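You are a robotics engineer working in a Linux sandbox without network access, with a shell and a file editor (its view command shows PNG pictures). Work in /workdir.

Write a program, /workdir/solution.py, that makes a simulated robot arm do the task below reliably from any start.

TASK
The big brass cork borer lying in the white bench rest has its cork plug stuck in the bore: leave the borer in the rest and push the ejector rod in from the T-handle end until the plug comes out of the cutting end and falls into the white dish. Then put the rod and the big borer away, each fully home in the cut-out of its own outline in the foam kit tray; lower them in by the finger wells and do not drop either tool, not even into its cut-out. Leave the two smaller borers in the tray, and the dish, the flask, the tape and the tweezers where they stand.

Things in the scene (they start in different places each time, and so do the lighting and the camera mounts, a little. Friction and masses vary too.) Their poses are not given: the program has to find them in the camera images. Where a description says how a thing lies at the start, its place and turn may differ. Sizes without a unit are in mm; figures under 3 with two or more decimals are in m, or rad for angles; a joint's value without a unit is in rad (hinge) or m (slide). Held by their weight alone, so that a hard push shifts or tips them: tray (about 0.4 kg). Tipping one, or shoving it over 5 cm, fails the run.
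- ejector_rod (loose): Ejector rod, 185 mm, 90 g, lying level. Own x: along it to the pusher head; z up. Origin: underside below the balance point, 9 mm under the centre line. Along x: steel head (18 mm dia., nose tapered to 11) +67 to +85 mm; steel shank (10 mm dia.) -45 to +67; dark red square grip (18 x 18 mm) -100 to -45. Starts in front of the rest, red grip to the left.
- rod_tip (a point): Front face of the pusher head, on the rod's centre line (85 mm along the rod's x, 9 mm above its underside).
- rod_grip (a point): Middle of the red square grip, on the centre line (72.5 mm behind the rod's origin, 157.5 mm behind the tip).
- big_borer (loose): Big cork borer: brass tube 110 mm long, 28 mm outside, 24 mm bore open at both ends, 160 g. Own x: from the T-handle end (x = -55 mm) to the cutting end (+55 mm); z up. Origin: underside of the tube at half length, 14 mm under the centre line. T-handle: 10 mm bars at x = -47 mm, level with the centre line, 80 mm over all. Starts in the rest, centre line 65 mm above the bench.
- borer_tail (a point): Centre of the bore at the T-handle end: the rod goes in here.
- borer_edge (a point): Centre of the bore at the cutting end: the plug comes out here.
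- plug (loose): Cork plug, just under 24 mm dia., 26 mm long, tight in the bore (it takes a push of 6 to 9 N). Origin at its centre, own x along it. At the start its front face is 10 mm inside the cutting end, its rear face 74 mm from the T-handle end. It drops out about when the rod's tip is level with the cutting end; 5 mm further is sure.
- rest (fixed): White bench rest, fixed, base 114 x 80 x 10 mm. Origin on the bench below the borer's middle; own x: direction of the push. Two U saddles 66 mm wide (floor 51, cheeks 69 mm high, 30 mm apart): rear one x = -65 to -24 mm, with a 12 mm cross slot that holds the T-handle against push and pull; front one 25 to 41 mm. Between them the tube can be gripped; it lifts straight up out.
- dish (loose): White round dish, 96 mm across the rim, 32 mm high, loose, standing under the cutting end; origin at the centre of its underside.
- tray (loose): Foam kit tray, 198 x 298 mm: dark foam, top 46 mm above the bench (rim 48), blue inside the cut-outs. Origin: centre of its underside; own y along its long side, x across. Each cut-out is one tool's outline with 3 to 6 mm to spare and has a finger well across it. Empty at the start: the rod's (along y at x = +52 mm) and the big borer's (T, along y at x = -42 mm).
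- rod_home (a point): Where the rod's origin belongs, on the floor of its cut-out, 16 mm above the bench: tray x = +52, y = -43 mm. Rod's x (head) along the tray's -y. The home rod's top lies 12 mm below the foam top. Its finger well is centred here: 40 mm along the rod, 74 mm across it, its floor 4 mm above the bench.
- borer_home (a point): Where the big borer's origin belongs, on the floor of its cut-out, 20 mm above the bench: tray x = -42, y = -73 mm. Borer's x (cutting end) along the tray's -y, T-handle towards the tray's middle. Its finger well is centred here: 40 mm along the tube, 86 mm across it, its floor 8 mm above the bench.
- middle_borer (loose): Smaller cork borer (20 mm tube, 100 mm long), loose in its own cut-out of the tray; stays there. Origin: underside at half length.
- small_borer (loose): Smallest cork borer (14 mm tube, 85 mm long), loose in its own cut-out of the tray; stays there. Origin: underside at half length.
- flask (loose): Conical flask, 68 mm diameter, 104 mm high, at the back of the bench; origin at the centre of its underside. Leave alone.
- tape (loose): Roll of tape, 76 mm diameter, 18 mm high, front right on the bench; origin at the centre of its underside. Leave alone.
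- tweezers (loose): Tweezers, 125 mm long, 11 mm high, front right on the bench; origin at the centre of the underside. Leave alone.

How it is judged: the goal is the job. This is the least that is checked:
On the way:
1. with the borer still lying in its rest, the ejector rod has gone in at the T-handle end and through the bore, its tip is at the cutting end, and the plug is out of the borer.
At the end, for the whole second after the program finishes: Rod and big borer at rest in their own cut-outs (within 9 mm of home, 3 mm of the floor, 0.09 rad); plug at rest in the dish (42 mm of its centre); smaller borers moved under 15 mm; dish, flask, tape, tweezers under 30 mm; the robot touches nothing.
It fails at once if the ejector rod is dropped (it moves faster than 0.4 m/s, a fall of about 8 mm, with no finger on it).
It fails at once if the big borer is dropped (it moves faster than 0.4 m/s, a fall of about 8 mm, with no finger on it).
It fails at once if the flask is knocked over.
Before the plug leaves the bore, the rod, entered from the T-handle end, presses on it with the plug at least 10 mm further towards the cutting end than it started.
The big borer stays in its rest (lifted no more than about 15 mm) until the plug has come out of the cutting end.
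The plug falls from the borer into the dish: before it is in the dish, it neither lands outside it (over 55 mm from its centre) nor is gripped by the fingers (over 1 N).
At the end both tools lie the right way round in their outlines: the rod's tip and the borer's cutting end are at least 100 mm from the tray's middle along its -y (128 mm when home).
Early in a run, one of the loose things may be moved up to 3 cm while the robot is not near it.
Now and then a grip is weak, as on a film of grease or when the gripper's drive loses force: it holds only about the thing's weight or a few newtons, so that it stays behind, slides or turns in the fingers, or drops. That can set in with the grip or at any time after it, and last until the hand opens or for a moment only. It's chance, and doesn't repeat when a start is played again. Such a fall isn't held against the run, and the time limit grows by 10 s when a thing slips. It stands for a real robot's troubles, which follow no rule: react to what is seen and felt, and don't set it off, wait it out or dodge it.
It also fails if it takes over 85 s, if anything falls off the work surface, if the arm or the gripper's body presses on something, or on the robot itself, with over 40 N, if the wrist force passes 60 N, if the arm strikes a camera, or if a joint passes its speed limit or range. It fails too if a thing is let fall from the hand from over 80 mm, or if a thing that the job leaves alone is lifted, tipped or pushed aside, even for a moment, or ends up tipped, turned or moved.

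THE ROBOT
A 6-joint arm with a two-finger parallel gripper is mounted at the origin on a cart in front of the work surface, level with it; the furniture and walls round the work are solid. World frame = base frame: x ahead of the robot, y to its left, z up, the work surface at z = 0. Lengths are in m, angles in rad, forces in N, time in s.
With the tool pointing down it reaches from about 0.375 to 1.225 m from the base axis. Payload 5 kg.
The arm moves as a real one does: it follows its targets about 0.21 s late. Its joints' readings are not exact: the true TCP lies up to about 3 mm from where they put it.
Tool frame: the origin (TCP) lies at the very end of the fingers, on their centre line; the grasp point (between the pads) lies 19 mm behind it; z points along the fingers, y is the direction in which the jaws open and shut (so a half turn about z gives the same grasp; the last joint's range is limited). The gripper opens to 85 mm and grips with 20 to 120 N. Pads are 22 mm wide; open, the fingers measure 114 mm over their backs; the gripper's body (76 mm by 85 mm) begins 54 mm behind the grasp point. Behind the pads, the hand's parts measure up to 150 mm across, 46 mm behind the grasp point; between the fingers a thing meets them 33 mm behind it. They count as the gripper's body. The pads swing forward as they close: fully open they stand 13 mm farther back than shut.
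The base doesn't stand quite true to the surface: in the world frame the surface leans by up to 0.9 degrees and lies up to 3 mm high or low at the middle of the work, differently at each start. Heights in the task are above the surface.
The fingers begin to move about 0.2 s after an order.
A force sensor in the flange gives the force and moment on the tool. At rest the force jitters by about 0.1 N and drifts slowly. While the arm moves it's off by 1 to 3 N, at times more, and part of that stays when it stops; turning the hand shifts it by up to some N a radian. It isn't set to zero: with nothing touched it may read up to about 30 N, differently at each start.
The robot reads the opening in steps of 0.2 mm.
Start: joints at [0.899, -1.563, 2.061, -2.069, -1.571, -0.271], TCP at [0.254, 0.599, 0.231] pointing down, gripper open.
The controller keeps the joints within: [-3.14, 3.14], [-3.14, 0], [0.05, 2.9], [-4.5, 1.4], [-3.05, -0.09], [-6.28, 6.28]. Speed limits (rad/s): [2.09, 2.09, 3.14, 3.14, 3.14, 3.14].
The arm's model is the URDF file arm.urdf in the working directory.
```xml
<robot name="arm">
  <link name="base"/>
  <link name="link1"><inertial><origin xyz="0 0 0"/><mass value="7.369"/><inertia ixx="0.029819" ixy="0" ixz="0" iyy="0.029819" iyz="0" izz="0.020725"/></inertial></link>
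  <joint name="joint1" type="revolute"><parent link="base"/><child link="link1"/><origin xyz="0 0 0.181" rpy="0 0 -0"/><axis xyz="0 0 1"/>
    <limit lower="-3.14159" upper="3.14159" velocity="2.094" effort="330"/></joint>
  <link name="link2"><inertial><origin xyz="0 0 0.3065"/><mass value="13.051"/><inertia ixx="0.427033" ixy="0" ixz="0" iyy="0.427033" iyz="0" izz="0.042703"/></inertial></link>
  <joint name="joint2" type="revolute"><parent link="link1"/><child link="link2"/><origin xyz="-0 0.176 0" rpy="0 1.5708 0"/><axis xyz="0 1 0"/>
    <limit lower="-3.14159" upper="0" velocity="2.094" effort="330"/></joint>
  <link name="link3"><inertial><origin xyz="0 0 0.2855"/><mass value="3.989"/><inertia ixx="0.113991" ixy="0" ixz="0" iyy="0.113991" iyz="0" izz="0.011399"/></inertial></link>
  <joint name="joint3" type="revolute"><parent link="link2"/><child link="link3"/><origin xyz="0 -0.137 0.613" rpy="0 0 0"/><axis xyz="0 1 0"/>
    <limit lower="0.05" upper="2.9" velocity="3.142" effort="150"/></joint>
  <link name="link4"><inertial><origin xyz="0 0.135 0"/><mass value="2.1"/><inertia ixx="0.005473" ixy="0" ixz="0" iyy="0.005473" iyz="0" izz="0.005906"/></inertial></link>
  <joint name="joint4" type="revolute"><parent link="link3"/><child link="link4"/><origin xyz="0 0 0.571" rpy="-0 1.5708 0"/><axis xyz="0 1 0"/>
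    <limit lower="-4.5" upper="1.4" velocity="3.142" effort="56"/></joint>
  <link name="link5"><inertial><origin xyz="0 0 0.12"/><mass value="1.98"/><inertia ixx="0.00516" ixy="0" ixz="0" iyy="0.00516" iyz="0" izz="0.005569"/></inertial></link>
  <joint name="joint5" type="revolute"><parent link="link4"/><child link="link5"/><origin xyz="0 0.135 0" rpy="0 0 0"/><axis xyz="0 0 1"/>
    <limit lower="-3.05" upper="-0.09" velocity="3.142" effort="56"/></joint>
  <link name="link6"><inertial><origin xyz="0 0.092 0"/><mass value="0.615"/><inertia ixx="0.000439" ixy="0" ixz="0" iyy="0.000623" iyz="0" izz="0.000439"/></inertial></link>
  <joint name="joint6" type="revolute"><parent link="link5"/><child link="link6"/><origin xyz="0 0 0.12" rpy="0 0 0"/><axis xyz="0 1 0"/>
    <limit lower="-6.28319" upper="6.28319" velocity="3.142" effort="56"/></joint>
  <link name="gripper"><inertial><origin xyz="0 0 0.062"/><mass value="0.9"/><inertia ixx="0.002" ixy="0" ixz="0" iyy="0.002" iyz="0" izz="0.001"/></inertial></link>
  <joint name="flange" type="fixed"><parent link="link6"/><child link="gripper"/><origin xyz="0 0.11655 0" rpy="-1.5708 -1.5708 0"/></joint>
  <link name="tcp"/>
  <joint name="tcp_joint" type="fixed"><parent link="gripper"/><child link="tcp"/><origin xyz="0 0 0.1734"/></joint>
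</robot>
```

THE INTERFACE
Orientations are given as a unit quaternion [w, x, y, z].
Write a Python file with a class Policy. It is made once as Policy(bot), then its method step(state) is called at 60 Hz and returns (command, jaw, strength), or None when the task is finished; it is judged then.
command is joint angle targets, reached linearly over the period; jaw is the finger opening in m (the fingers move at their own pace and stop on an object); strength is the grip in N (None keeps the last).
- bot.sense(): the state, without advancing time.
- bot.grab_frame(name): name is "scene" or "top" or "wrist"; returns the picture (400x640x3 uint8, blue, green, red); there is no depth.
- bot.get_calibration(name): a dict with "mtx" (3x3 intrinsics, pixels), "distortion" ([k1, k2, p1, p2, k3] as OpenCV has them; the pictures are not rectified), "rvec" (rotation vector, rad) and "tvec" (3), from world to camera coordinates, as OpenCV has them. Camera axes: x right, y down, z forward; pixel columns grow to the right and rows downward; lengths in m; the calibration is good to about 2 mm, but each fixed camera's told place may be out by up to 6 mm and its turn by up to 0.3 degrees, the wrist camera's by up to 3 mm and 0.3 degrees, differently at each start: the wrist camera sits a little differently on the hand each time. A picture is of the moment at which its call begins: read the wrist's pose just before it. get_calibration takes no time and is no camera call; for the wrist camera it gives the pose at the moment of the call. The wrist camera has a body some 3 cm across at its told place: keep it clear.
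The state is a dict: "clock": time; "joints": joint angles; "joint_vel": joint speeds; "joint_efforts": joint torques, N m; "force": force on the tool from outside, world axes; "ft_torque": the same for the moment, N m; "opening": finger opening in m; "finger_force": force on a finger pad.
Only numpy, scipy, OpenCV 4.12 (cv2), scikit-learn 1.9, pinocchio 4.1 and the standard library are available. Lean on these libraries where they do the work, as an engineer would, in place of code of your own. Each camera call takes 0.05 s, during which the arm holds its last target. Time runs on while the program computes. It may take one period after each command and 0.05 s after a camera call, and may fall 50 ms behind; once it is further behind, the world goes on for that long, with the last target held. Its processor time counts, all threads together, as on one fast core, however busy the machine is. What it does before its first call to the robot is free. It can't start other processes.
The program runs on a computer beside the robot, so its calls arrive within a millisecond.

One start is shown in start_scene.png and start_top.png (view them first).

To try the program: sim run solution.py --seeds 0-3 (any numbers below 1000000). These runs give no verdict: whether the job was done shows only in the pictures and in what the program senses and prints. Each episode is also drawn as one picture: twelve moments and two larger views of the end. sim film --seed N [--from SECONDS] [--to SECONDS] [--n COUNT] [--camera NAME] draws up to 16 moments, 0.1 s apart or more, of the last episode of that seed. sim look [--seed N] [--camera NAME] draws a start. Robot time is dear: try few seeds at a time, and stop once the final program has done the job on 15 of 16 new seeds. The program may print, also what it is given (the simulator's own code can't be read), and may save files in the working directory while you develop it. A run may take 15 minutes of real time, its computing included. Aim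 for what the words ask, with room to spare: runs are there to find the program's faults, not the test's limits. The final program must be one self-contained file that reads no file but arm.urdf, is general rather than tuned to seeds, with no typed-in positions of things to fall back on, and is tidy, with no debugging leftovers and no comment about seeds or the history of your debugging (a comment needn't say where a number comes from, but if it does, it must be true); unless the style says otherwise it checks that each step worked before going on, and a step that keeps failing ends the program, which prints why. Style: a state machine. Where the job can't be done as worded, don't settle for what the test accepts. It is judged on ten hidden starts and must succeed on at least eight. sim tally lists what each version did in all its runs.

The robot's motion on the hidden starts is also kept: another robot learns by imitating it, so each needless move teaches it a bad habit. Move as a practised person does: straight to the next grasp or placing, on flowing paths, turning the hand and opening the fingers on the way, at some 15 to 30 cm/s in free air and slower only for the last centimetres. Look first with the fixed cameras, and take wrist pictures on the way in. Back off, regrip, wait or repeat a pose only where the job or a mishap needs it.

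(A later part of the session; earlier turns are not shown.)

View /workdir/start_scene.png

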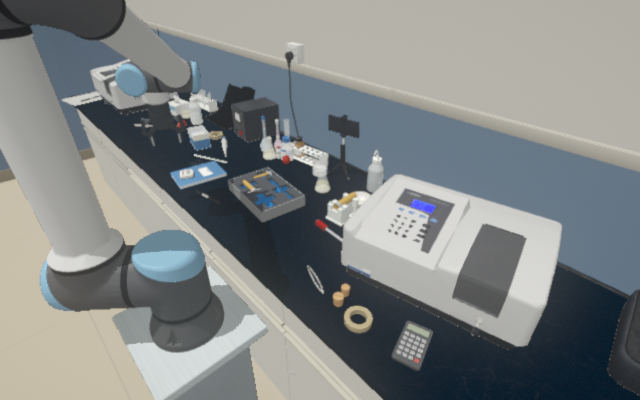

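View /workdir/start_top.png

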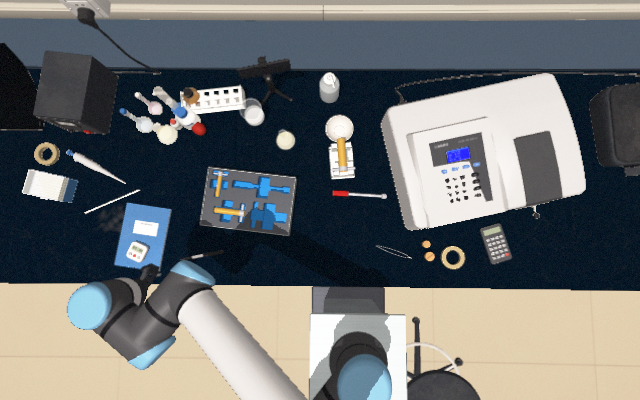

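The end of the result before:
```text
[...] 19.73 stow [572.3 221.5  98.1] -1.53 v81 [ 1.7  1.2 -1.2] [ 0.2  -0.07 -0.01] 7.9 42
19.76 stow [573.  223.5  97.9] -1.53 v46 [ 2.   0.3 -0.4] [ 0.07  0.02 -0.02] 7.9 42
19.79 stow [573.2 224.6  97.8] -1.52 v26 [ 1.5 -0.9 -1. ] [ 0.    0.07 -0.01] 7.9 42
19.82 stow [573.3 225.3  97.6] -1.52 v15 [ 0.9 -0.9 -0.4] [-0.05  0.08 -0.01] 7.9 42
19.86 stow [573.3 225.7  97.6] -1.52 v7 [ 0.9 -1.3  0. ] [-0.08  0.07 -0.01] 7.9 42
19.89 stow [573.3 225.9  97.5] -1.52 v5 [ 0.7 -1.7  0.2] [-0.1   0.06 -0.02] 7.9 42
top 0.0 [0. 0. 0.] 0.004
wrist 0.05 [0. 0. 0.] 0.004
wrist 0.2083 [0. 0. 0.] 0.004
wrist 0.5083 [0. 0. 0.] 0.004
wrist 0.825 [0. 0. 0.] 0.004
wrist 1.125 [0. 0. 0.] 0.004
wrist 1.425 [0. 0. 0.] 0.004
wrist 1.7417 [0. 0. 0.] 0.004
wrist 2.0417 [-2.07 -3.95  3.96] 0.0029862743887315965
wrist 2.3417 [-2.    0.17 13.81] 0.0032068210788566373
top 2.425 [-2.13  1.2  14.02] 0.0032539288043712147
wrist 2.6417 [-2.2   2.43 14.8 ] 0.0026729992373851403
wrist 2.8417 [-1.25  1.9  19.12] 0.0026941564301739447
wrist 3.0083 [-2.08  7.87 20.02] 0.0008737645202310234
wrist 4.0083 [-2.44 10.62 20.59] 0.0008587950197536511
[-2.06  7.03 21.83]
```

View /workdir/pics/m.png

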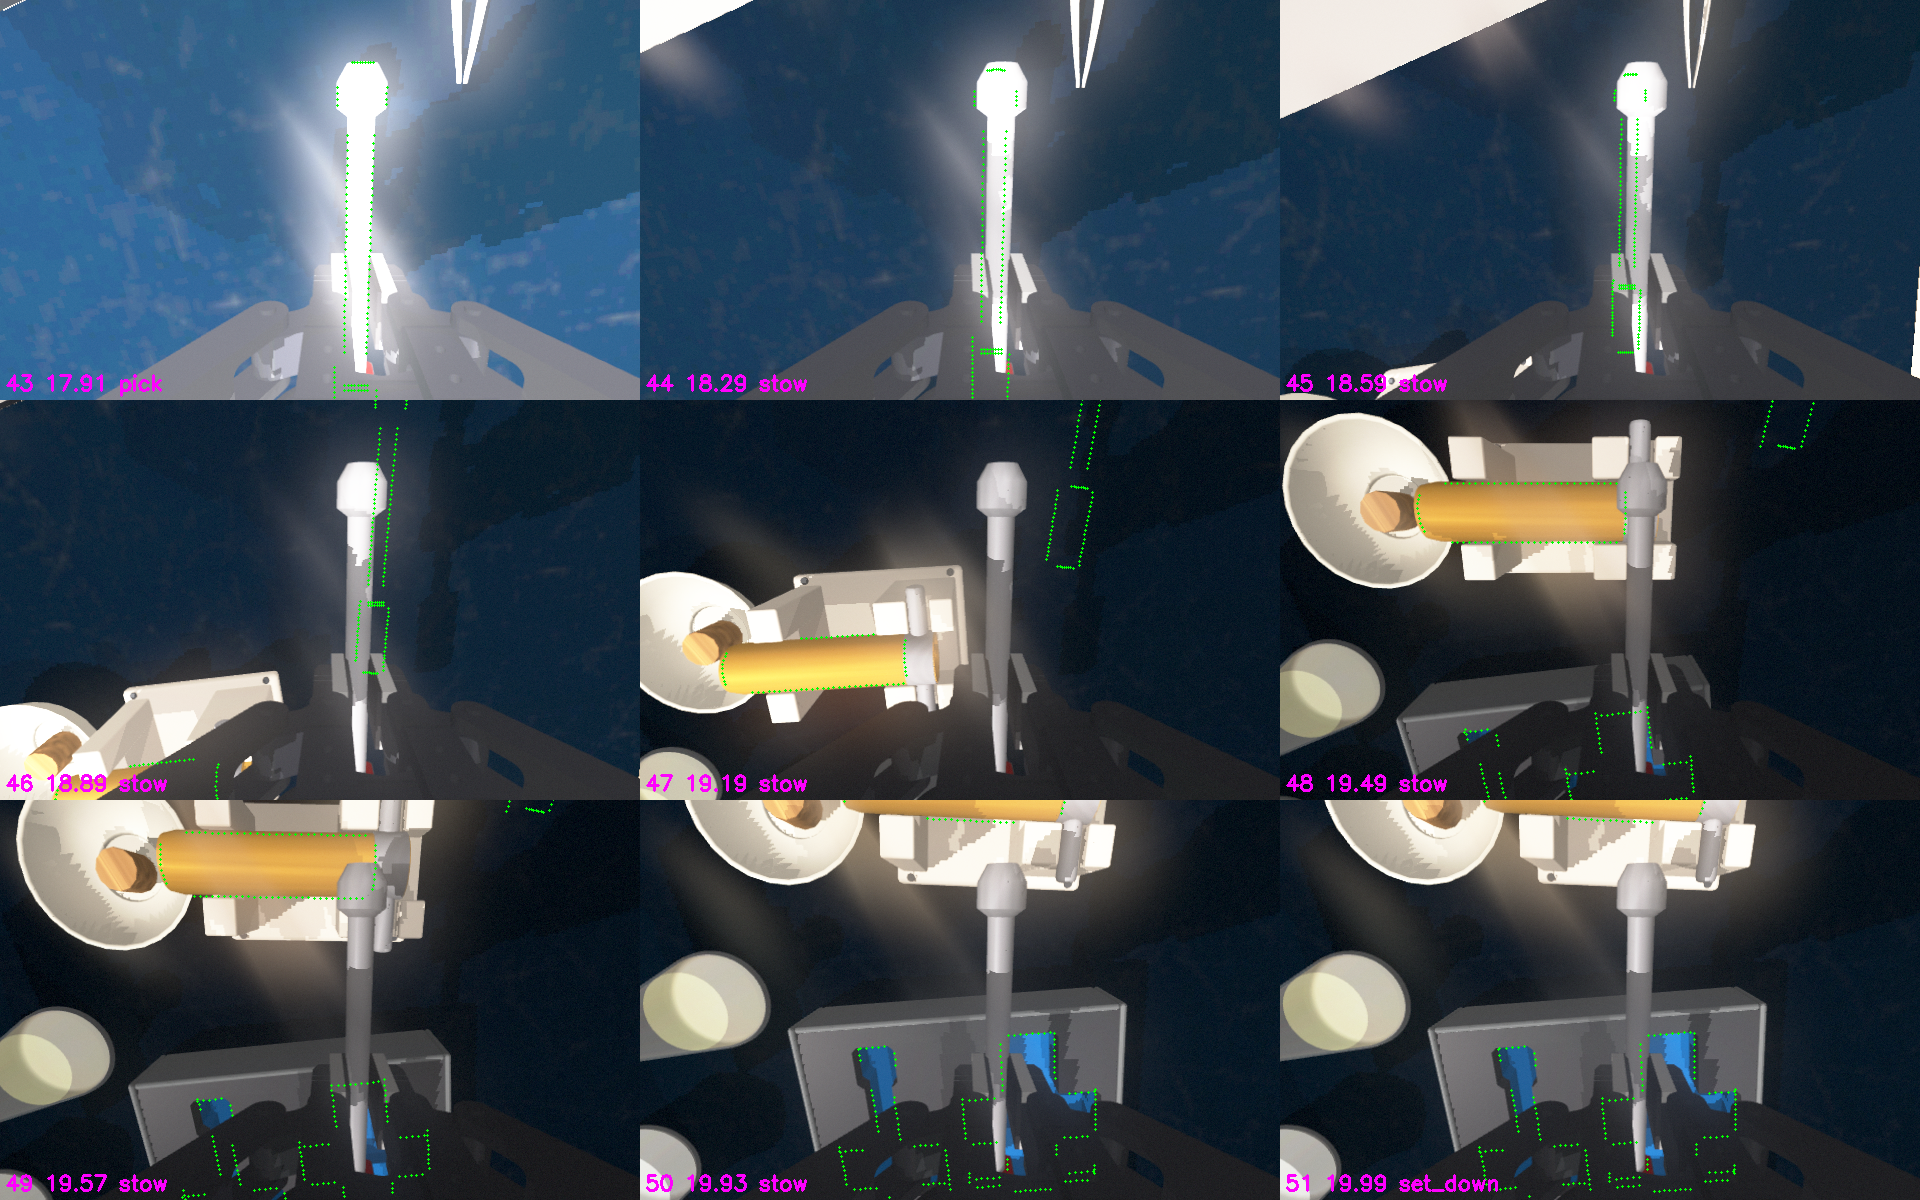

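```bash
cd /workdir && python - <<'E'
s=open('solution.py').read()
def rep(a,b):
    global s
    assert s.count(a)==1,a;s=s.replace(a,b)
rep('''            return change is not None and abs(change[3] * GRIP_TO_TIP - change[2]) < 3.5 * MM
        change = self.shift_in_hand(view, (4 * MM, 0.2 * MM, 2 * MM, 0.04, 0.002))
''','''            return change is not None and abs(change[3] * GRIP_TO_TIP - change[2]) < 3.5 * MM
        if self.grasp is BY_SHANK and self.head_blends_in(view):
            return True
        change = self.shift_in_hand(view, (4 * MM, 0.2 * MM, 2 * MM, 0.04, 0.002))
''')
rep('''    def grip_is_sound(self, view):''','''    def head_blends_in(self, view):
        """Whether something as bright as the held rod lies behind its head, such as the white rest."""
        rod = self.scene.hand_in_camera(view) @ self.held_as_seen
        along = [(x, 0, 9) for x in range(62, 85, 3)]
        beside = [(x, y, 9) for x in (76, 82, 88, 94) for y in (-13, 13)]
        levels = view.sample(view.project(apply(rod, np.array([along, beside]) * MM))) @ CHANNELS[STEEL]
        return levels[1].max() > max(0.65 * levels[0].max(), 70)

    def grip_is_sound(self, view):''')
open('solution.py','w').write(s)
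E
python - <<E
from dev.maha import *
L,P=load('43960');trace(L,14.2,14.65,1)
for n,L,P in runs():
    o=None;print(n[-6:],end=' ')
    for p in P:
        if p[7] is None or p[0]!='wrist' or p[1]['finger_force']<5 or p[1]['opening']>.0125: continue
        if p[4]=='pick':
            o=pol(p);o.grasp=S.BY_SHANK;o.tool=S.ROD;o.held=o.held_as_seen=o.held_on_closing=p[7]
            c=o.shift_in_hand(view(p),(2e-3,1.5e-3,.3e-3,.003,.02))
            if c is not None:o.held_as_seen=o.shifted(o.held,c)
            print('|',end='');continue
        if o is None:continue
        c=o.shift_in_hand(view(p),(4e-3,.2e-3,2e-3,.04,.002));b=o.head_blends_in(view(p))
        k='N' if c is None else 'X' if np.any(np.abs(c[[0,2,3]])>(2e-3,2.5e-3,.09)) else '.'
        print('(%s)'%k if b else k,end='')
    print()
E
```

```text
14.26 stow [436.4 -27.   -1.4] -1.73 v0 [0. 0. 0.] [0. 0. 0.] 8.2 41
14.28 stow [436.4 -27.   -1.4] -1.73 v1 [ 0.   0.  -0.2] [ 0.02 -0.01 -0.02] 8.2 40
14.29 stow [436.4 -27.   -1.4] -1.73 v2 [ 0.6 -0.1 -1.3] [-0.02 -0.11 -0.  ] 8.2 40
14.31 stow [436.3 -27.   -1.4] -1.73 v4 [ 0.9 -0.7 -3.1] [-0.17 -0.24  0.  ] 8.2 40
14.32 stow [436.3 -27.   -1.3] -1.73 v7 [ 1.  -0.6 -4.6] [-0.21 -0.17 -0.  ] 8.2 40
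14.34 stow [436.2 -27.   -1.1] -1.73 v13 [ 1.  -0.8 -4.6] [-0.2  -0.16  0.  ] 8.2 40
14.36 stow [436.2 -27.   -0.8] -1.73 v21 [ 0.7 -0.7 -5.3] [-0.22 -0.16 -0.  ] 8.2 40
14.38 stow [436.1 -27.   -0.4] -1.73 v31 [ 0.9 -1.  -6.3] [-0.22 -0.16 -0.  ] 8.2 40
14.39 stow [436.1 -27.    0.2] -1.73 v43 [ 0.6 -1.8 -5.4] [-0.22 -0.15 -0.02] 8.2 40
14.41 stow [436.  -26.9   1. ] -1.73 v56 [ 0.9 -1.6 -5.7] [-0.2  -0.14 -0.03] 9.0 20
14.43 stow [436.  -26.9   2.1] -1.73 v69 [ 0.8 -1.9 -5.8] [-0.2  -0.14 -0.05] 9.2 12
14.44 stow [436.  -26.9   3.4] -1.73 v85 [ 0.5 -1.1 -5.8] [-0.2  -0.16 -0.01] 9.4 10
14.46 stow [436.  -26.9   4.9] -1.73 v100 [ 0.3 -1.9 -5.3] [-0.2  -0.16 -0.04] 9.6 6
14.47 stow [436.  -26.9   6.7] -1.73 v116 [ 0.3 -1.2 -5.8] [-0.19 -0.15 -0.02] 9.6 6
14.49 stow [436.  -27.    8.8] -1.73 v132 [ 0.3 -1.3 -6.5] [-0.18 -0.13 -0.01] 9.6 6
14.51 stow [436.1 -27.   11.1] -1.73 v146 [ 0.  -1.3 -6.4] [-0.19 -0.13 -0.03] 9.6 6
14.53 stow [436.2 -27.   13.6] -1.73 v159 [ 0.  -0.2 -5.4] [-0.18 -0.13 -0.03] 9.6 6
14.54 stow [436.2 -27.1  16.3] -1.73 v171 [ 0.4  0.4 -4. ] [-0.18 -0.14 -0.03] 9.6 4
14.56 stow [436.3 -27.1  19.3] -1.73 v183 [ 0.5 -0.6 -3.6] [-0.19 -0.15 -0.04] 8.8 0
14.62 stow [436.8 -27.3  32.6] -1.73 v206 [-0.4 -1.4 -1.8] [-0.21 -0.16 -0.03] 0.4 0
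14.64 stow [437.  -27.4  36. ] -1.73 v201 [ 1.5 -1.  -2.2] [-0.21 -0.21 -0.01] 0.2 0
_43960 ||....(N)(N)(N)(N)|....(N)(N)(N)(N)|....(N)(N)(N)(N)|....(N)(N)(N)(N)|.
6_9475 |.....(.)
_33234 |.......
_85264 |......(.)
_25240 |...(.)(.).
_10262 |.....(X)
_98581 |......
_22978 |......
_87760 |.....(X)
_63848 |.....(.)
_39802 |.....(.)
_84734 |..X(X)XX|....(.)(X)
_45042 |(.)|.....(.)
_61183 |...(.).(.)
_81503 |...(.).|.(.)
_73172 |.....
_69579 |......(.)
_61322 |...(.).(.)
_53638 |...(.)(.).
5_7341 |....(.)
_31650 ||.....
_23703 |.....
_15799 |......
```

```bash
cd /workdir && md5sum solution.py; sim run solution.py --seeds 301,400,401,402 | grep -v drawn && python -m dev.ends 301 400 401 402
```

View /workdir/pics/m.png

```text
60feaa9ae2c65f2a1a2378dff392dd9b  solution.py
seed 301: ran (26.39 s, 0.07 s of it while the program computed)
  peaks (forces smoothed over 0.04 s; joint_speed as a share of its limit): {'wrist_N': 15.0, 'joint_speed': 0.58}
  printed:
    Done at 25.1 s: plug in the dish, rod and borer home.
seed 400: ran (25.3 s, 0.1 s of it while the program computed)
  peaks (forces smoothed over 0.04 s; joint_speed as a share of its limit): {'wrist_N': 18.22, 'joint_speed': 0.6}
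  printed:
    Done at 24.0 s: plug in the dish, rod and borer home.
seed 401: ran (24.59 s, 0.11 s of it while the program computed)
  peaks (forces smoothed over 0.04 s; joint_speed as a share of its limit): {'wrist_N': 12.44, 'joint_speed': 0.69}
  printed:
    Done at 23.3 s: plug in the dish, rod and borer home.
seed 402: ran (26.22 s, 0.1 s of it while the program computed)
  peaks (forces smoothed over 0.04 s; joint_speed as a share of its limit): {'wrist_N': 13.27, 'joint_speed': 0.57}
  printed:
    Done at 24.9 s: plug in the dish, rod and borer home.
4 run
```

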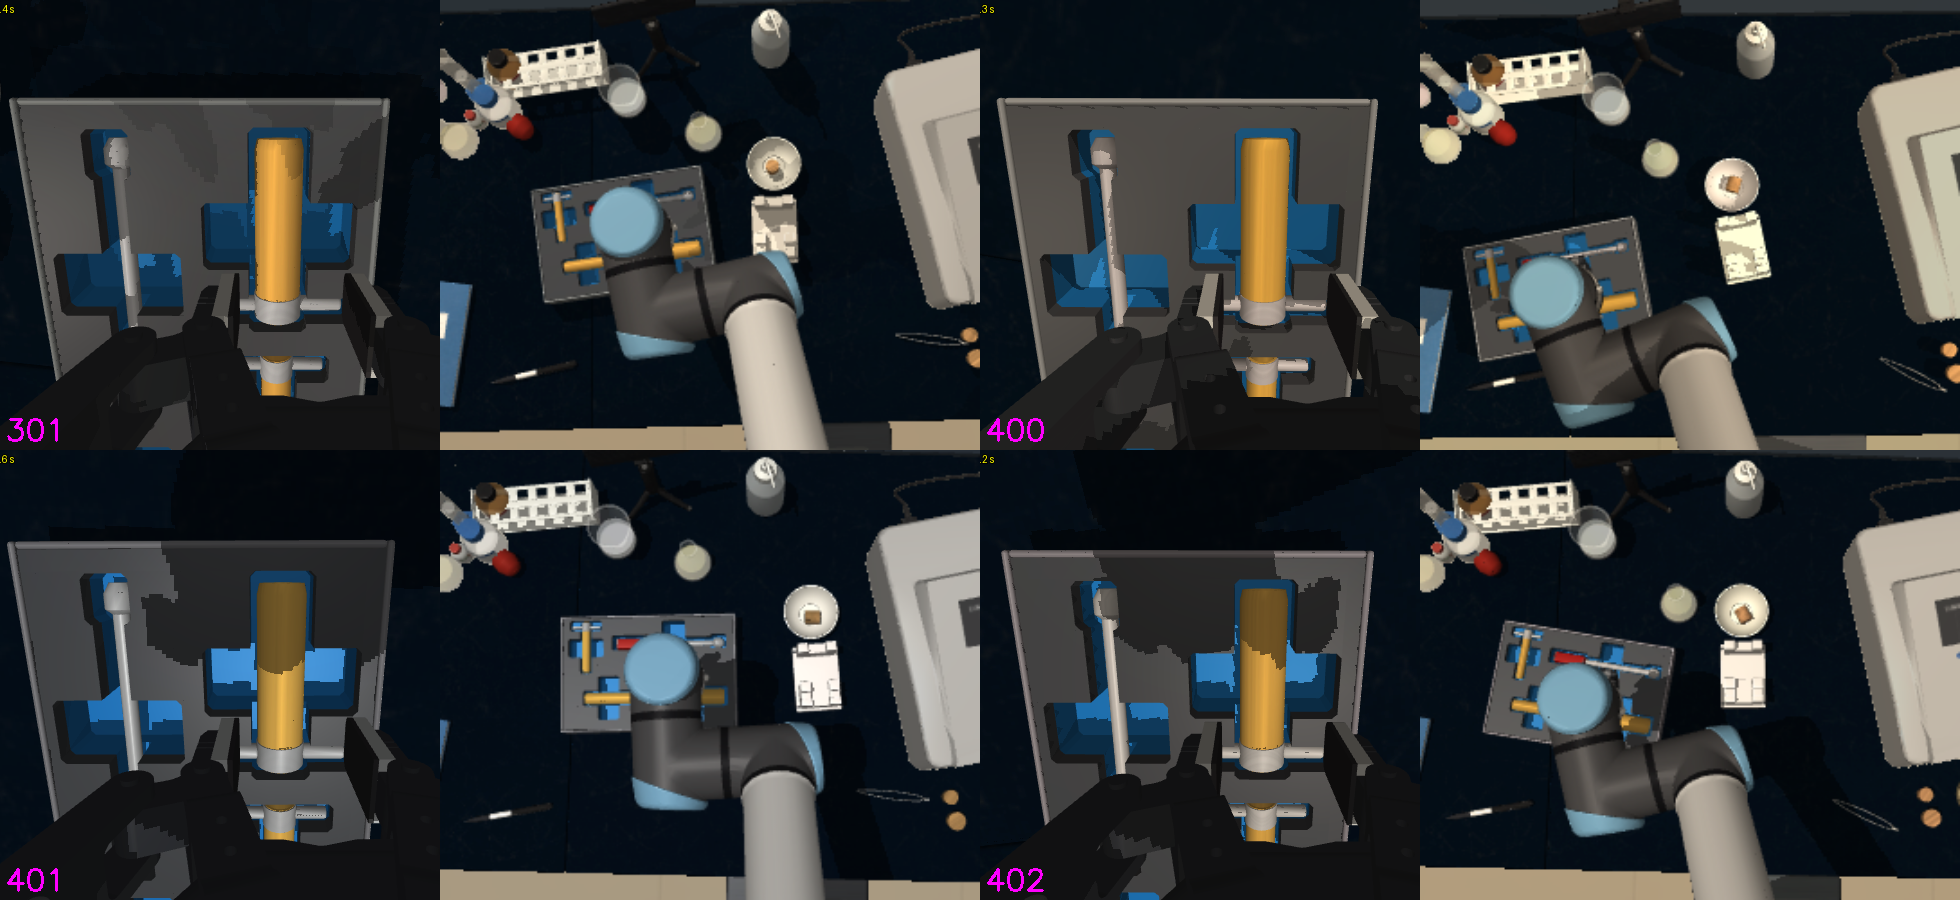

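```bash
cd /workdir && sim run solution.py --seeds 403-406 | grep -v drawn && python -m dev.ends 403 404 405 406
```

View /workdir/pics/m.png

```text
seed 403: ran (30.52 s, 0.12 s of it while the program computed)
  peaks (forces smoothed over 0.04 s; joint_speed as a share of its limit): {'wrist_N': 12.06, 'joint_speed': 0.62}
  printed:
    4.8 s, PUSH: the rod has moved in the fingers
    Done at 29.2 s: plug in the dish, rod and borer home.
seed 404: ran (31.19 s, 0.29 s of it while the program computed)
  peaks (forces smoothed over 0.04 s; joint_speed as a share of its limit): {'wrist_N': 12.93, 'joint_speed': 0.56}
  printed:
    22.6 s, STOW: the borer has left the fingers
    Done at 29.9 s: plug in the dish, rod and borer home.
seed 405: ran (28.83 s, 0.1 s of it while the program computed)
  peaks (forces smoothed over 0.04 s; joint_speed as a share of its limit): {'wrist_N': 27.78, 'joint_speed': 0.6}
  printed:
    20.6 s, STOW: ran into something
    Done at 27.5 s: plug in the dish, rod and borer home.
seed 406: ran (23.16 s, 0.11 s of it while the program computed)
  peaks (forces smoothed over 0.04 s; joint_speed as a share of its limit): {'wrist_N': 12.8, 'joint_speed': 0.67}
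  printed:
    Done at 21.9 s: plug in the dish, rod and borer home.
4 run
```

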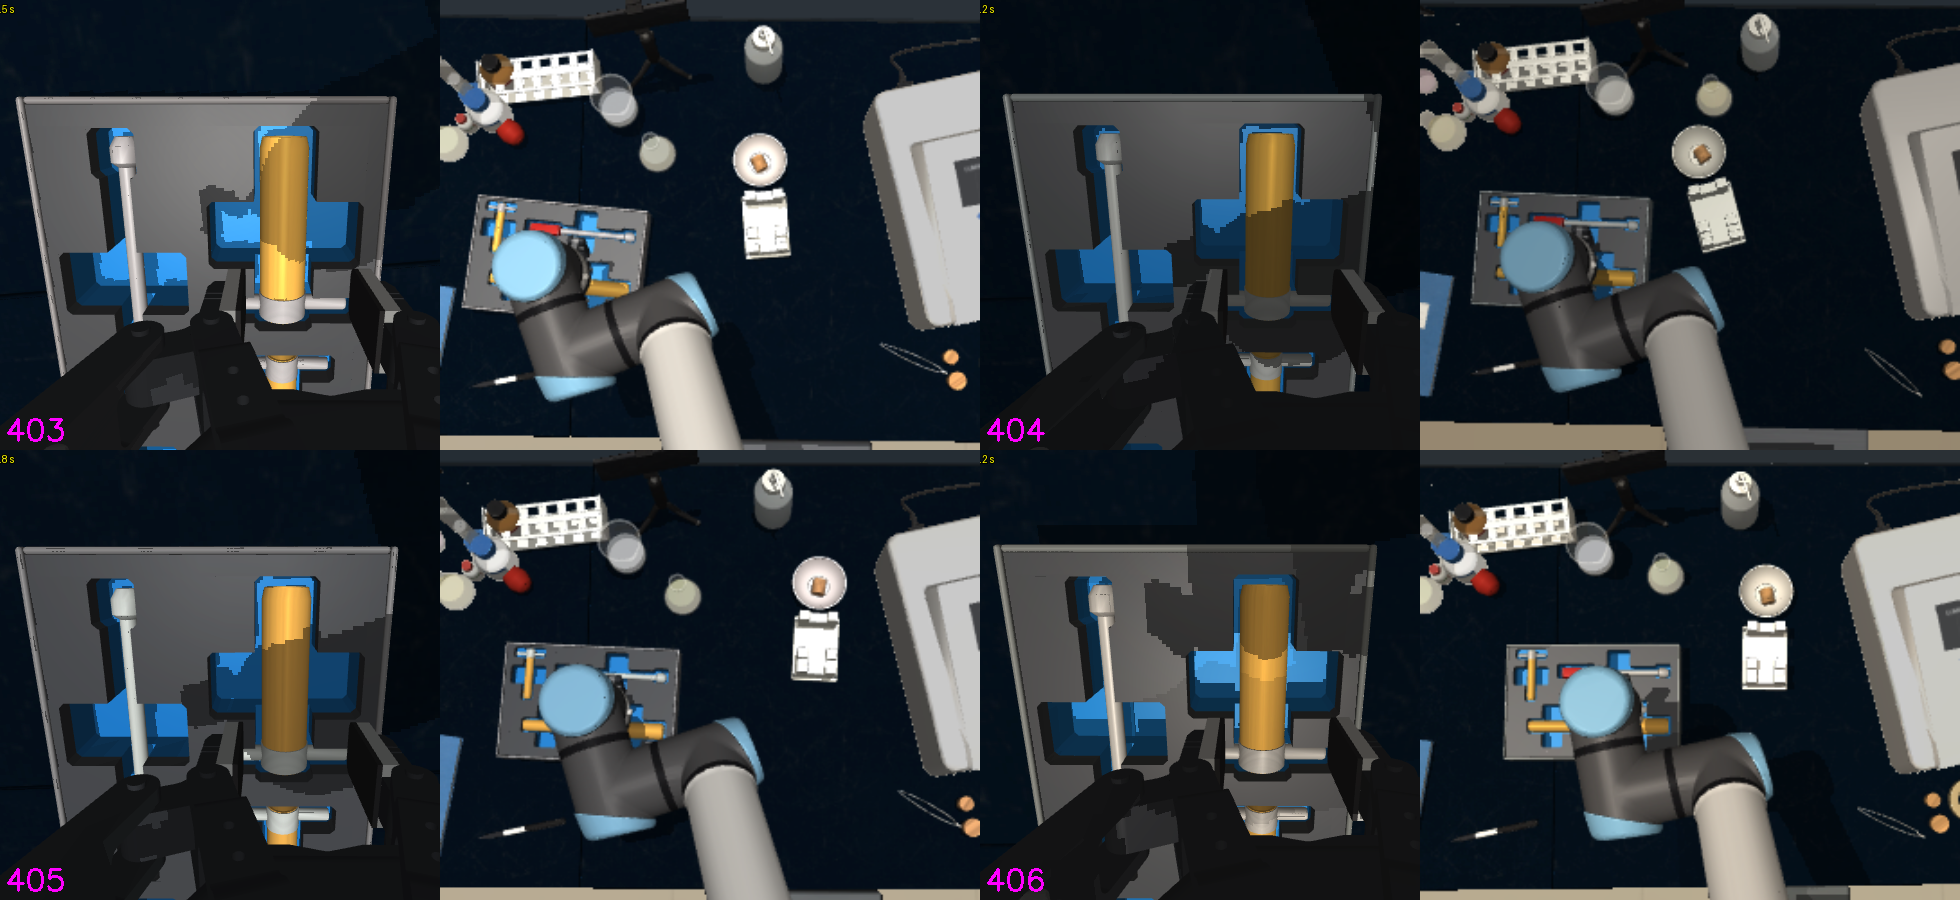

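```bash
cd /workdir && sim film --seed 404 --from 21.6 --to 26.1 --n 16 --camera wrist; sim film --seed 405 --from 19.6 --to 24.1 --n 16 --camera wrist; python - <<E
import cv2,glob,numpy as np
a=[cv2.imread(glob.glob('/workdir/pics/part_*_%d.png'%s)[-1]) for s in (404,405)]
cv2.imwrite('pics/m.png',np.vstack(a))
E
sim run dev/dbg.py --seeds 405 | tail -14
```

View /workdir/pics/m.png

```text
picture: /workdir/pics/part_3_404.png
picture: /workdir/pics/part_4_405.png
    21.70 set_down borer sc 
      21.77 inhand [ 0.38 -0.01  2.2  -1.13 -0.08]
    22.1 s, SET_DOWN: ran into something
      22.40 inhand [ 0.37 -0.02  2.14 -2.97 -0.2 ]
    22.40 set_down borer sc 
      22.47 inhand [ 0.34 -0.01  2.06 -6.21 -0.2 ]
      touch dz 0.06
    23.48 pick borer sc 
      grasp [662.89  24.39  50.02] [-0.05  0.   -0.  ] bench -3.1
    24.37 stow borer sc 
      touch dz -1.97
    Done at 29.0 s: plug in the dish, rod and borer home.
seed 405 drawn, picture: /workdir/pics/film_76_405.png
1 run
```

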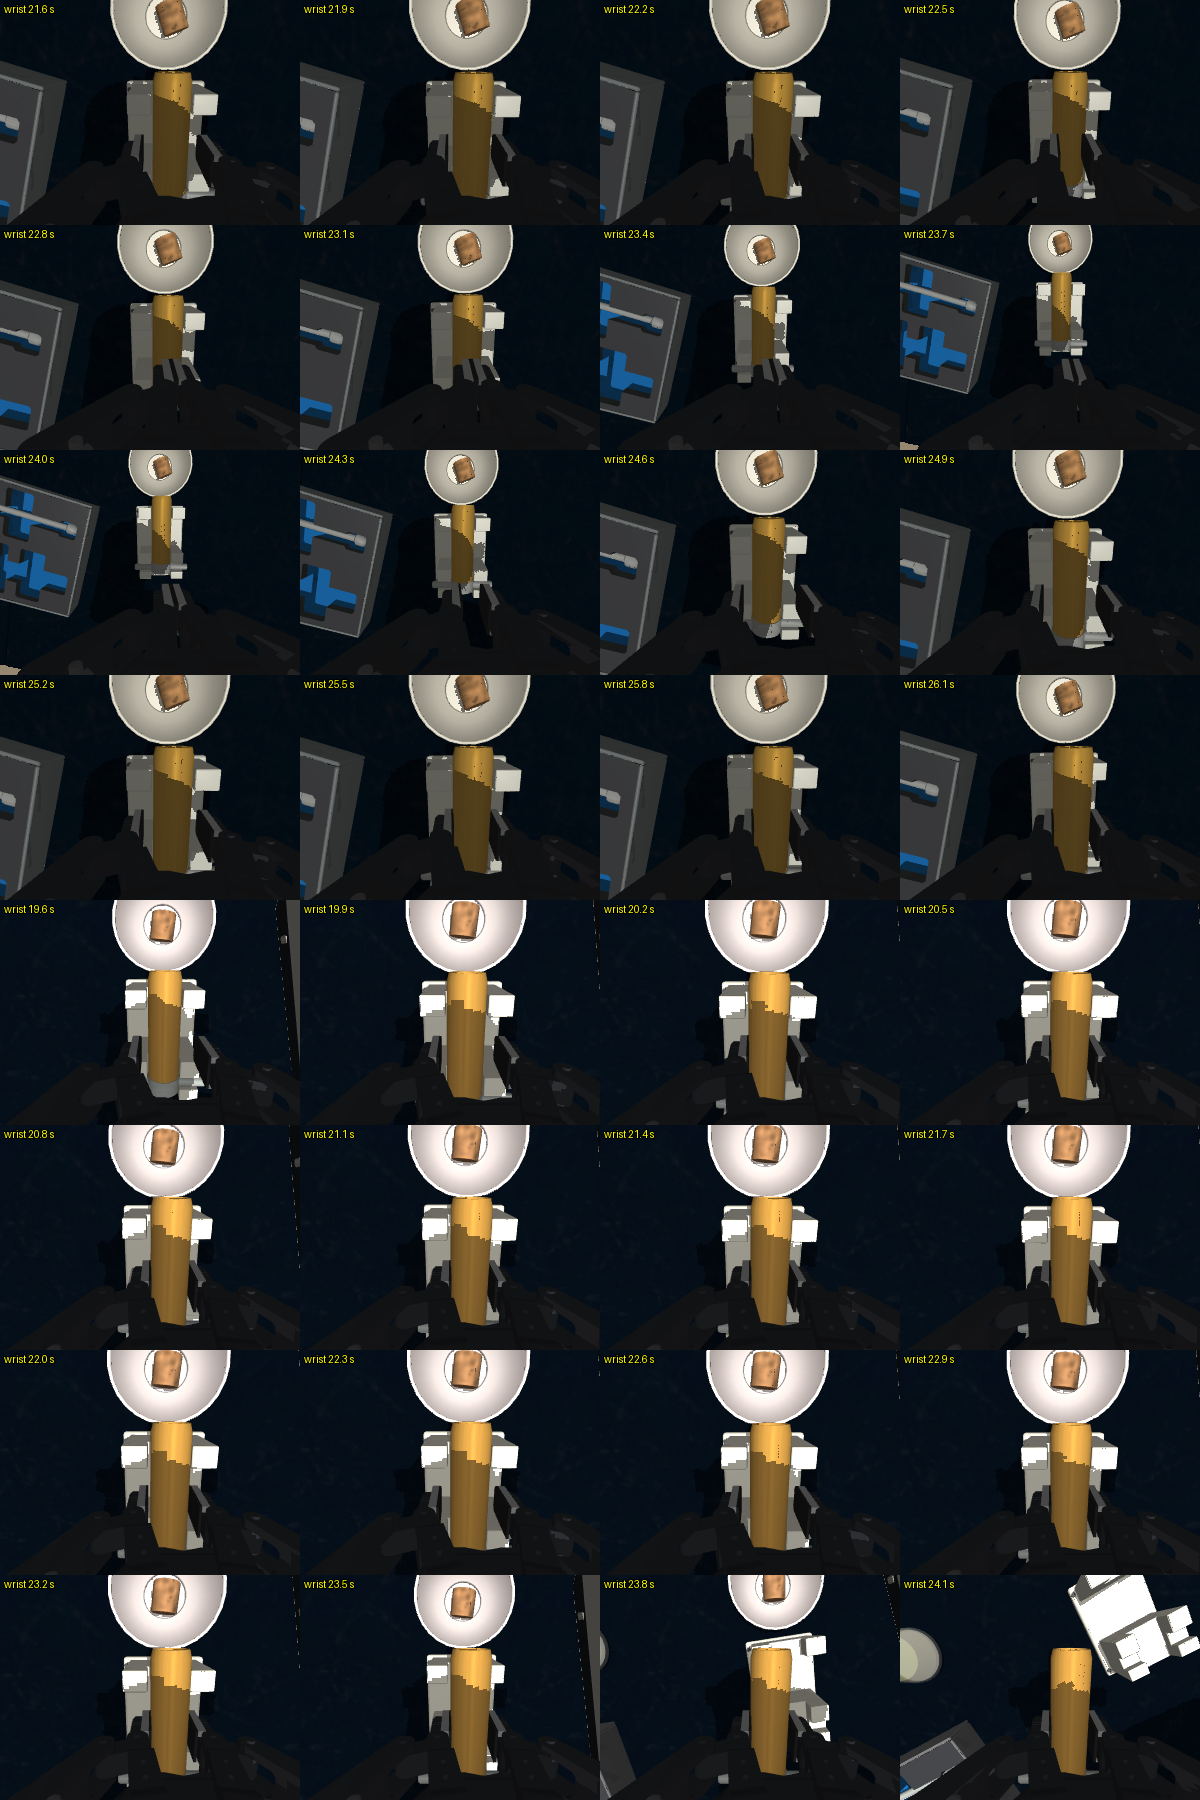

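```bash
cd /workdir && python - <<E
from dev.replay import *
L,P=load();peaks(L)
trace(L,20.0,22.2,3)
r=scene([p for p in P if p[4]=='push'][0]).pose(S.BORER)
for i,p in enumerate(P[:-1]):
    if 17<p[1]['clock']<24.5:
        s=scene(P[i+1]);d=S.inverse(r)@s.pose(S.BORER);h=arm.forward(p[1]['joints']);v=np.linalg.norm(arm.forward(p[1]['joints']+1e-3*p[1]['joint_vel'])[:3,3]-h[:3,3])*1e6
        print(i,p[1]['clock'],p[4],d[:3,3]*1e3,'%.1f'%(S.heading(d)*1e3),'hand',(S.inverse(r)@h)[:3,3]*1e3,'v%.0f'%v,'lag %.1f'%(s.mean[30]*1e3),s.mean[:6]*1e3)
sheet(P,18,20.8,cols=3,k=1)
E
```

View /workdir/pics/m.png

```text
peaks [(3.72, 'pick', 31), (12.35, 'set_down', 17), (13.77, 'pick', 23), (20.22, 'pick', 46), (21.35, 'set_down', 23), (22.05, 'set_down', 15), (23.25, 'set_down', 15), (24.27, 'pick', 23), (27.82, 'stow', 11)]
20.00 pick [661.8  23.   49.8] -0.05 v13 [0. 0. 0.] [0. 0. 0.] 42.0 0
20.05 pick [661.8  23.   49.3] -0.05 v6 [-0.1  0.2  0.4] [ 0.01  0.   -0.02] 42.0 0
20.10 pick [661.8  23.   49.1] -0.05 v3 [ 0.2 -0.1  0.6] [ 0.01  0.   -0.01] 42.0 0
20.15 pick [661.8  23.   49.1] -0.05 v2 [0.7 0.1 0.3] [0.01 0.   0.01] 36.2 0
20.20 pick [661.9  23.3  49. ] -0.05 v45 [-2.4 39.6 17.6] [10.94  1.    0.19] 28.8 19
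20.25 pick [662.   24.3  49.3] -0.05 v2 [-3.7 20.3 13. ] [5.78 1.14 0.14] 27.0 44
20.35 stow [662.   24.3  49.3] -0.05 v1 [-2.9 20.4 12.2] [5.79 0.88 0.15] 27.0 44
20.40 stow [662.   24.3  49.3] -0.05 v1 [-0.3 20.   7.4] [5.69 0.12 0.14] 27.0 44
20.45 stow [661.9  24.3  49.6] -0.05 v9 [ 5.  19.2 -4.8] [ 5.39 -1.26  0.13] 27.0 45
20.50 stow [661.5  24.3  50.3] -0.05 v26 [ 2.5 17.9 -6.7] [ 5.18 -0.7   0.12] 27.0 45
20.55 stow [661.2  24.4  52.2] -0.05 v49 [ 1.  18.1 -7.9] [ 5.05 -0.36  0.12] 27.0 45
20.60 stow [661.1  24.4  55.2] -0.05 v73 [ 1.5 18.  -7. ] [ 4.84 -0.22  0.11] 27.0 45
20.70 stow [661.6  23.3  64.3] -0.05 v100 [-0.5  0.6 -2.8] [-0.07 -0.02 -0.01] 27.0 45
20.75 stow [661.9  23.1  68.5] -0.05 v57 [0.5 0.4 1.2] [ 0.   -0.03 -0.02] 27.0 45
20.80 stow [662.4  23.1  69.2] -0.05 v27 [ 0.9 -0.  -0.5] [-0.03 -0.05 -0.01] 27.0 45
20.85 stow [662.2  23.2  66.7] -0.05 v66 [ 1.  -0.5 -1.5] [-0.01 -0.02 -0.  ] 27.0 45
20.90 stow [661.8  23.2  63.7] -0.05 v56 [ 0.6 -0.5 -1.7] [0.01 0.01 0.01] 27.0 45
20.95 stow [661.5  23.3  61.5] -0.05 v34 [ 0.6  0.5 -2. ] [-0.01  0.02  0.01] 27.0 45
21.00 set_down [661.4  23.4  60.2] -0.05 v20 [ 0.2 -0.3 -2. ] [0.01 0.   0.  ] 27.0 45
21.15 set_down [661.4  23.5  58.8] -0.05 v4 [-0.1  3.3  1.4] [ 0.89 -0.01  0.03] 27.0 46
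21.20 set_down [661.5  23.6  58.6] -0.05 v6 [-0.   3.9  2.4] [1.09 0.01 0.04] 27.0 46
21.25 set_down [661.6  23.7  58.2] -0.05 v12 [0.1 5.5 4.1] [1.61 0.04 0.04] 27.0 46
21.30 set_down [661.8  23.9  57.5] -0.05 v21 [-0.2  9.2  8. ] [2.65 0.08 0.04] 27.0 46
21.35 set_down [662.1  24.2  56.5] -0.05 v21 [-4.5 12.  17.7] [3.06 1.13 0.08] 27.0 47
21.40 set_down [662.   24.5  55.5] -0.05 v13 [ 2.8 12.1 -1.6] [ 3.12 -0.62  0.09] 27.0 46
21.45 set_down [661.5  24.6  56. ] -0.05 v29 [ 1.6  8.5 -5.3] [ 2.4  -0.21  0.08] 27.0 45
21.50 set_down [661.4  24.5  58. ] -0.05 v53 [-0.2 -0.3 -1.9] [-0.13  0.05  0.  ] 27.0 45
21.55 set_down [661.7  24.1  60.1] -0.05 v35 [ 0.2  0.6 -0.9] [-0.05 -0.04 -0.  ] 27.0 45
21.60 set_down [661.9  24.   61.3] -0.05 v15 [ 0.7  0.2 -1.9] [-0.04  0.01 -0.03] 27.0 45
21.65 set_down [661.9  24.   61.9] -0.05 v8 [ 0.3 -0.  -2.1] [-0.04  0.01 -0.01] 27.0 45
21.80 set_down [661.8  24.   62.5] -0.05 v2 [ 0.5 -0.1 -2.4] [-0.03  0.   -0.01] 27.0 45
21.85 set_down [661.9  24.   62.5] -0.05 v4 [ 0.6 -0.2 -1.9] [-0.03  0.   -0.02] 27.0 45
21.90 set_down [661.9  24.   62.1] -0.05 v15 [-0.3 -0.3 -1.3] [-0.03 -0.    0.01] 27.0 45
21.95 set_down [662.   24.1  61. ] -0.05 v32 [-0.3  0.4 -2. ] [-0.04 -0.03  0.01] 27.0 45
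22.00 set_down [662.   24.1  59. ] -0.05 v44 [-0.2  0.3 -1.1] [-0.01  0.    0.01] 27.0 45
22.05 set_down [662.1  24.3  56.8] -0.05 v41 [-1.2 10.9 10.6] [2.88 0.21 0.06] 27.0 47
22.10 set_down [662.1  24.6  54.9] -0.05 v32 [ 0.5  8.  -1.5] [ 2.28 -0.29  0.11] 27.0 46
22.15 set_down [661.7  24.7  54.8] -0.05 v20 [ 0.1  6.1 -3.8] [ 1.67 -0.2   0.11] 27.0 45
22.20 set_down [661.5  24.7  56.5] -0.05 v50 [ 0.4  4.5 -3.6] [ 1.26 -0.01  0.07] 27.0 45
41 17.7833 stow [0.28 0.12 0.41] 0.9 hand [-83.35 340.87   5.05] v194 lag 11.1 [-1.05  0.25  1.15 -0.72 -1.68  0.36]
42 17.85 pick [0.28 0.12 0.41] 0.9 hand [-83.18 340.92  18.35] v200 lag 11.1 [-1.05  0.25  1.15 -0.72 -1.68  0.36]
43 18.1667 pick [0.28 0.12 0.41] 0.9 hand [-77.98 320.18  58.2 ] v195 lag 11.1 [-1.05  0.25  1.15 -0.72 -1.68  0.36]
44 18.4667 pick [0.28 0.12 0.41] 0.9 hand [-59.81 245.02  61.43] v279 lag 11.1 [-1.05  0.25  1.15 -0.72 -1.68  0.36]
45 18.7667 pick [0.28 0.12 0.41] 0.9 hand [-40.37 163.54  63.43] v280 lag 11.1 [-1.05  0.25  1.15 -0.72 -1.68  0.36]
46 19.0667 pick [-0.15 -2.83  0.5 ] 5.8 hand [-21.    81.99  65.41] v281 lag 11.1 [-1.05  0.26  1.14 -0.68 -1.77  0.31]
47 20.2667 pick [-0.15 -2.83  0.5 ] 5.8 hand [-3.07 -1.6   2.82] v2 lag 11.1 [-1.05  0.26  1.14 -0.68 -1.77  0.31]
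48 20.6333 stow [-0.15 -2.83  0.5 ] 5.8 hand [-4.01 -1.67 11.32] v90 lag 11.1 [-1.05  0.26  1.14 -0.68 -1.77  0.31]
49 21.0 stow [-0.15 -2.83  0.5 ] 5.8 hand [-3.68 -2.55 13.76] v20 lag 11.1 [-1.05  0.26  1.14 -0.68 -1.77  0.31]
50 21.0667 set_down [-0.15 -2.83  0.5 ] 5.8 hand [-3.68 -2.5  12.84] v10 lag 11.1 [-1.05  0.26  1.14 -0.68 -1.77  0.31]
51 21.65 set_down [-0.15 -2.83  0.5 ] 5.8 hand [-3.16 -1.86 15.44] v8 lag 11.1 [-1.05  0.26  1.14 -0.68 -1.77  0.31]
52 21.7167 set_down [-0.15 -2.83  0.5 ] 5.8 hand [-3.18 -1.86 15.83] v4 lag 11.1 [-1.05  0.26  1.14 -0.68 -1.77  0.31]
53 22.35 set_down [-0.15 -2.83  0.5 ] 5.8 hand [-3.01 -1.53 14.99] v13 lag 11.1 [-1.05  0.26  1.14 -0.68 -1.77  0.31]
54 22.4167 set_down [ 0.59 -1.55  0.51] 6.7 hand [-3.05 -1.53 15.57] v6 lag 11.1 [-1.05  0.26  1.14 -0.68 -1.77  0.31]
55 23.5 pick [ 0.8  -1.41  1.57] 1.9 hand [-3.17 -1.25  2.81] v1 lag 11.1 [-1.01  0.33  1.11 -0.2  -2.03  0.31]
56 24.3167 pick [ 0.8  -1.41  1.57] 1.9 hand [-2.14 -1.22  3.73] v1 lag 11.1 [-1.01  0.33  1.11 -0.2  -2.03  0.31]
```

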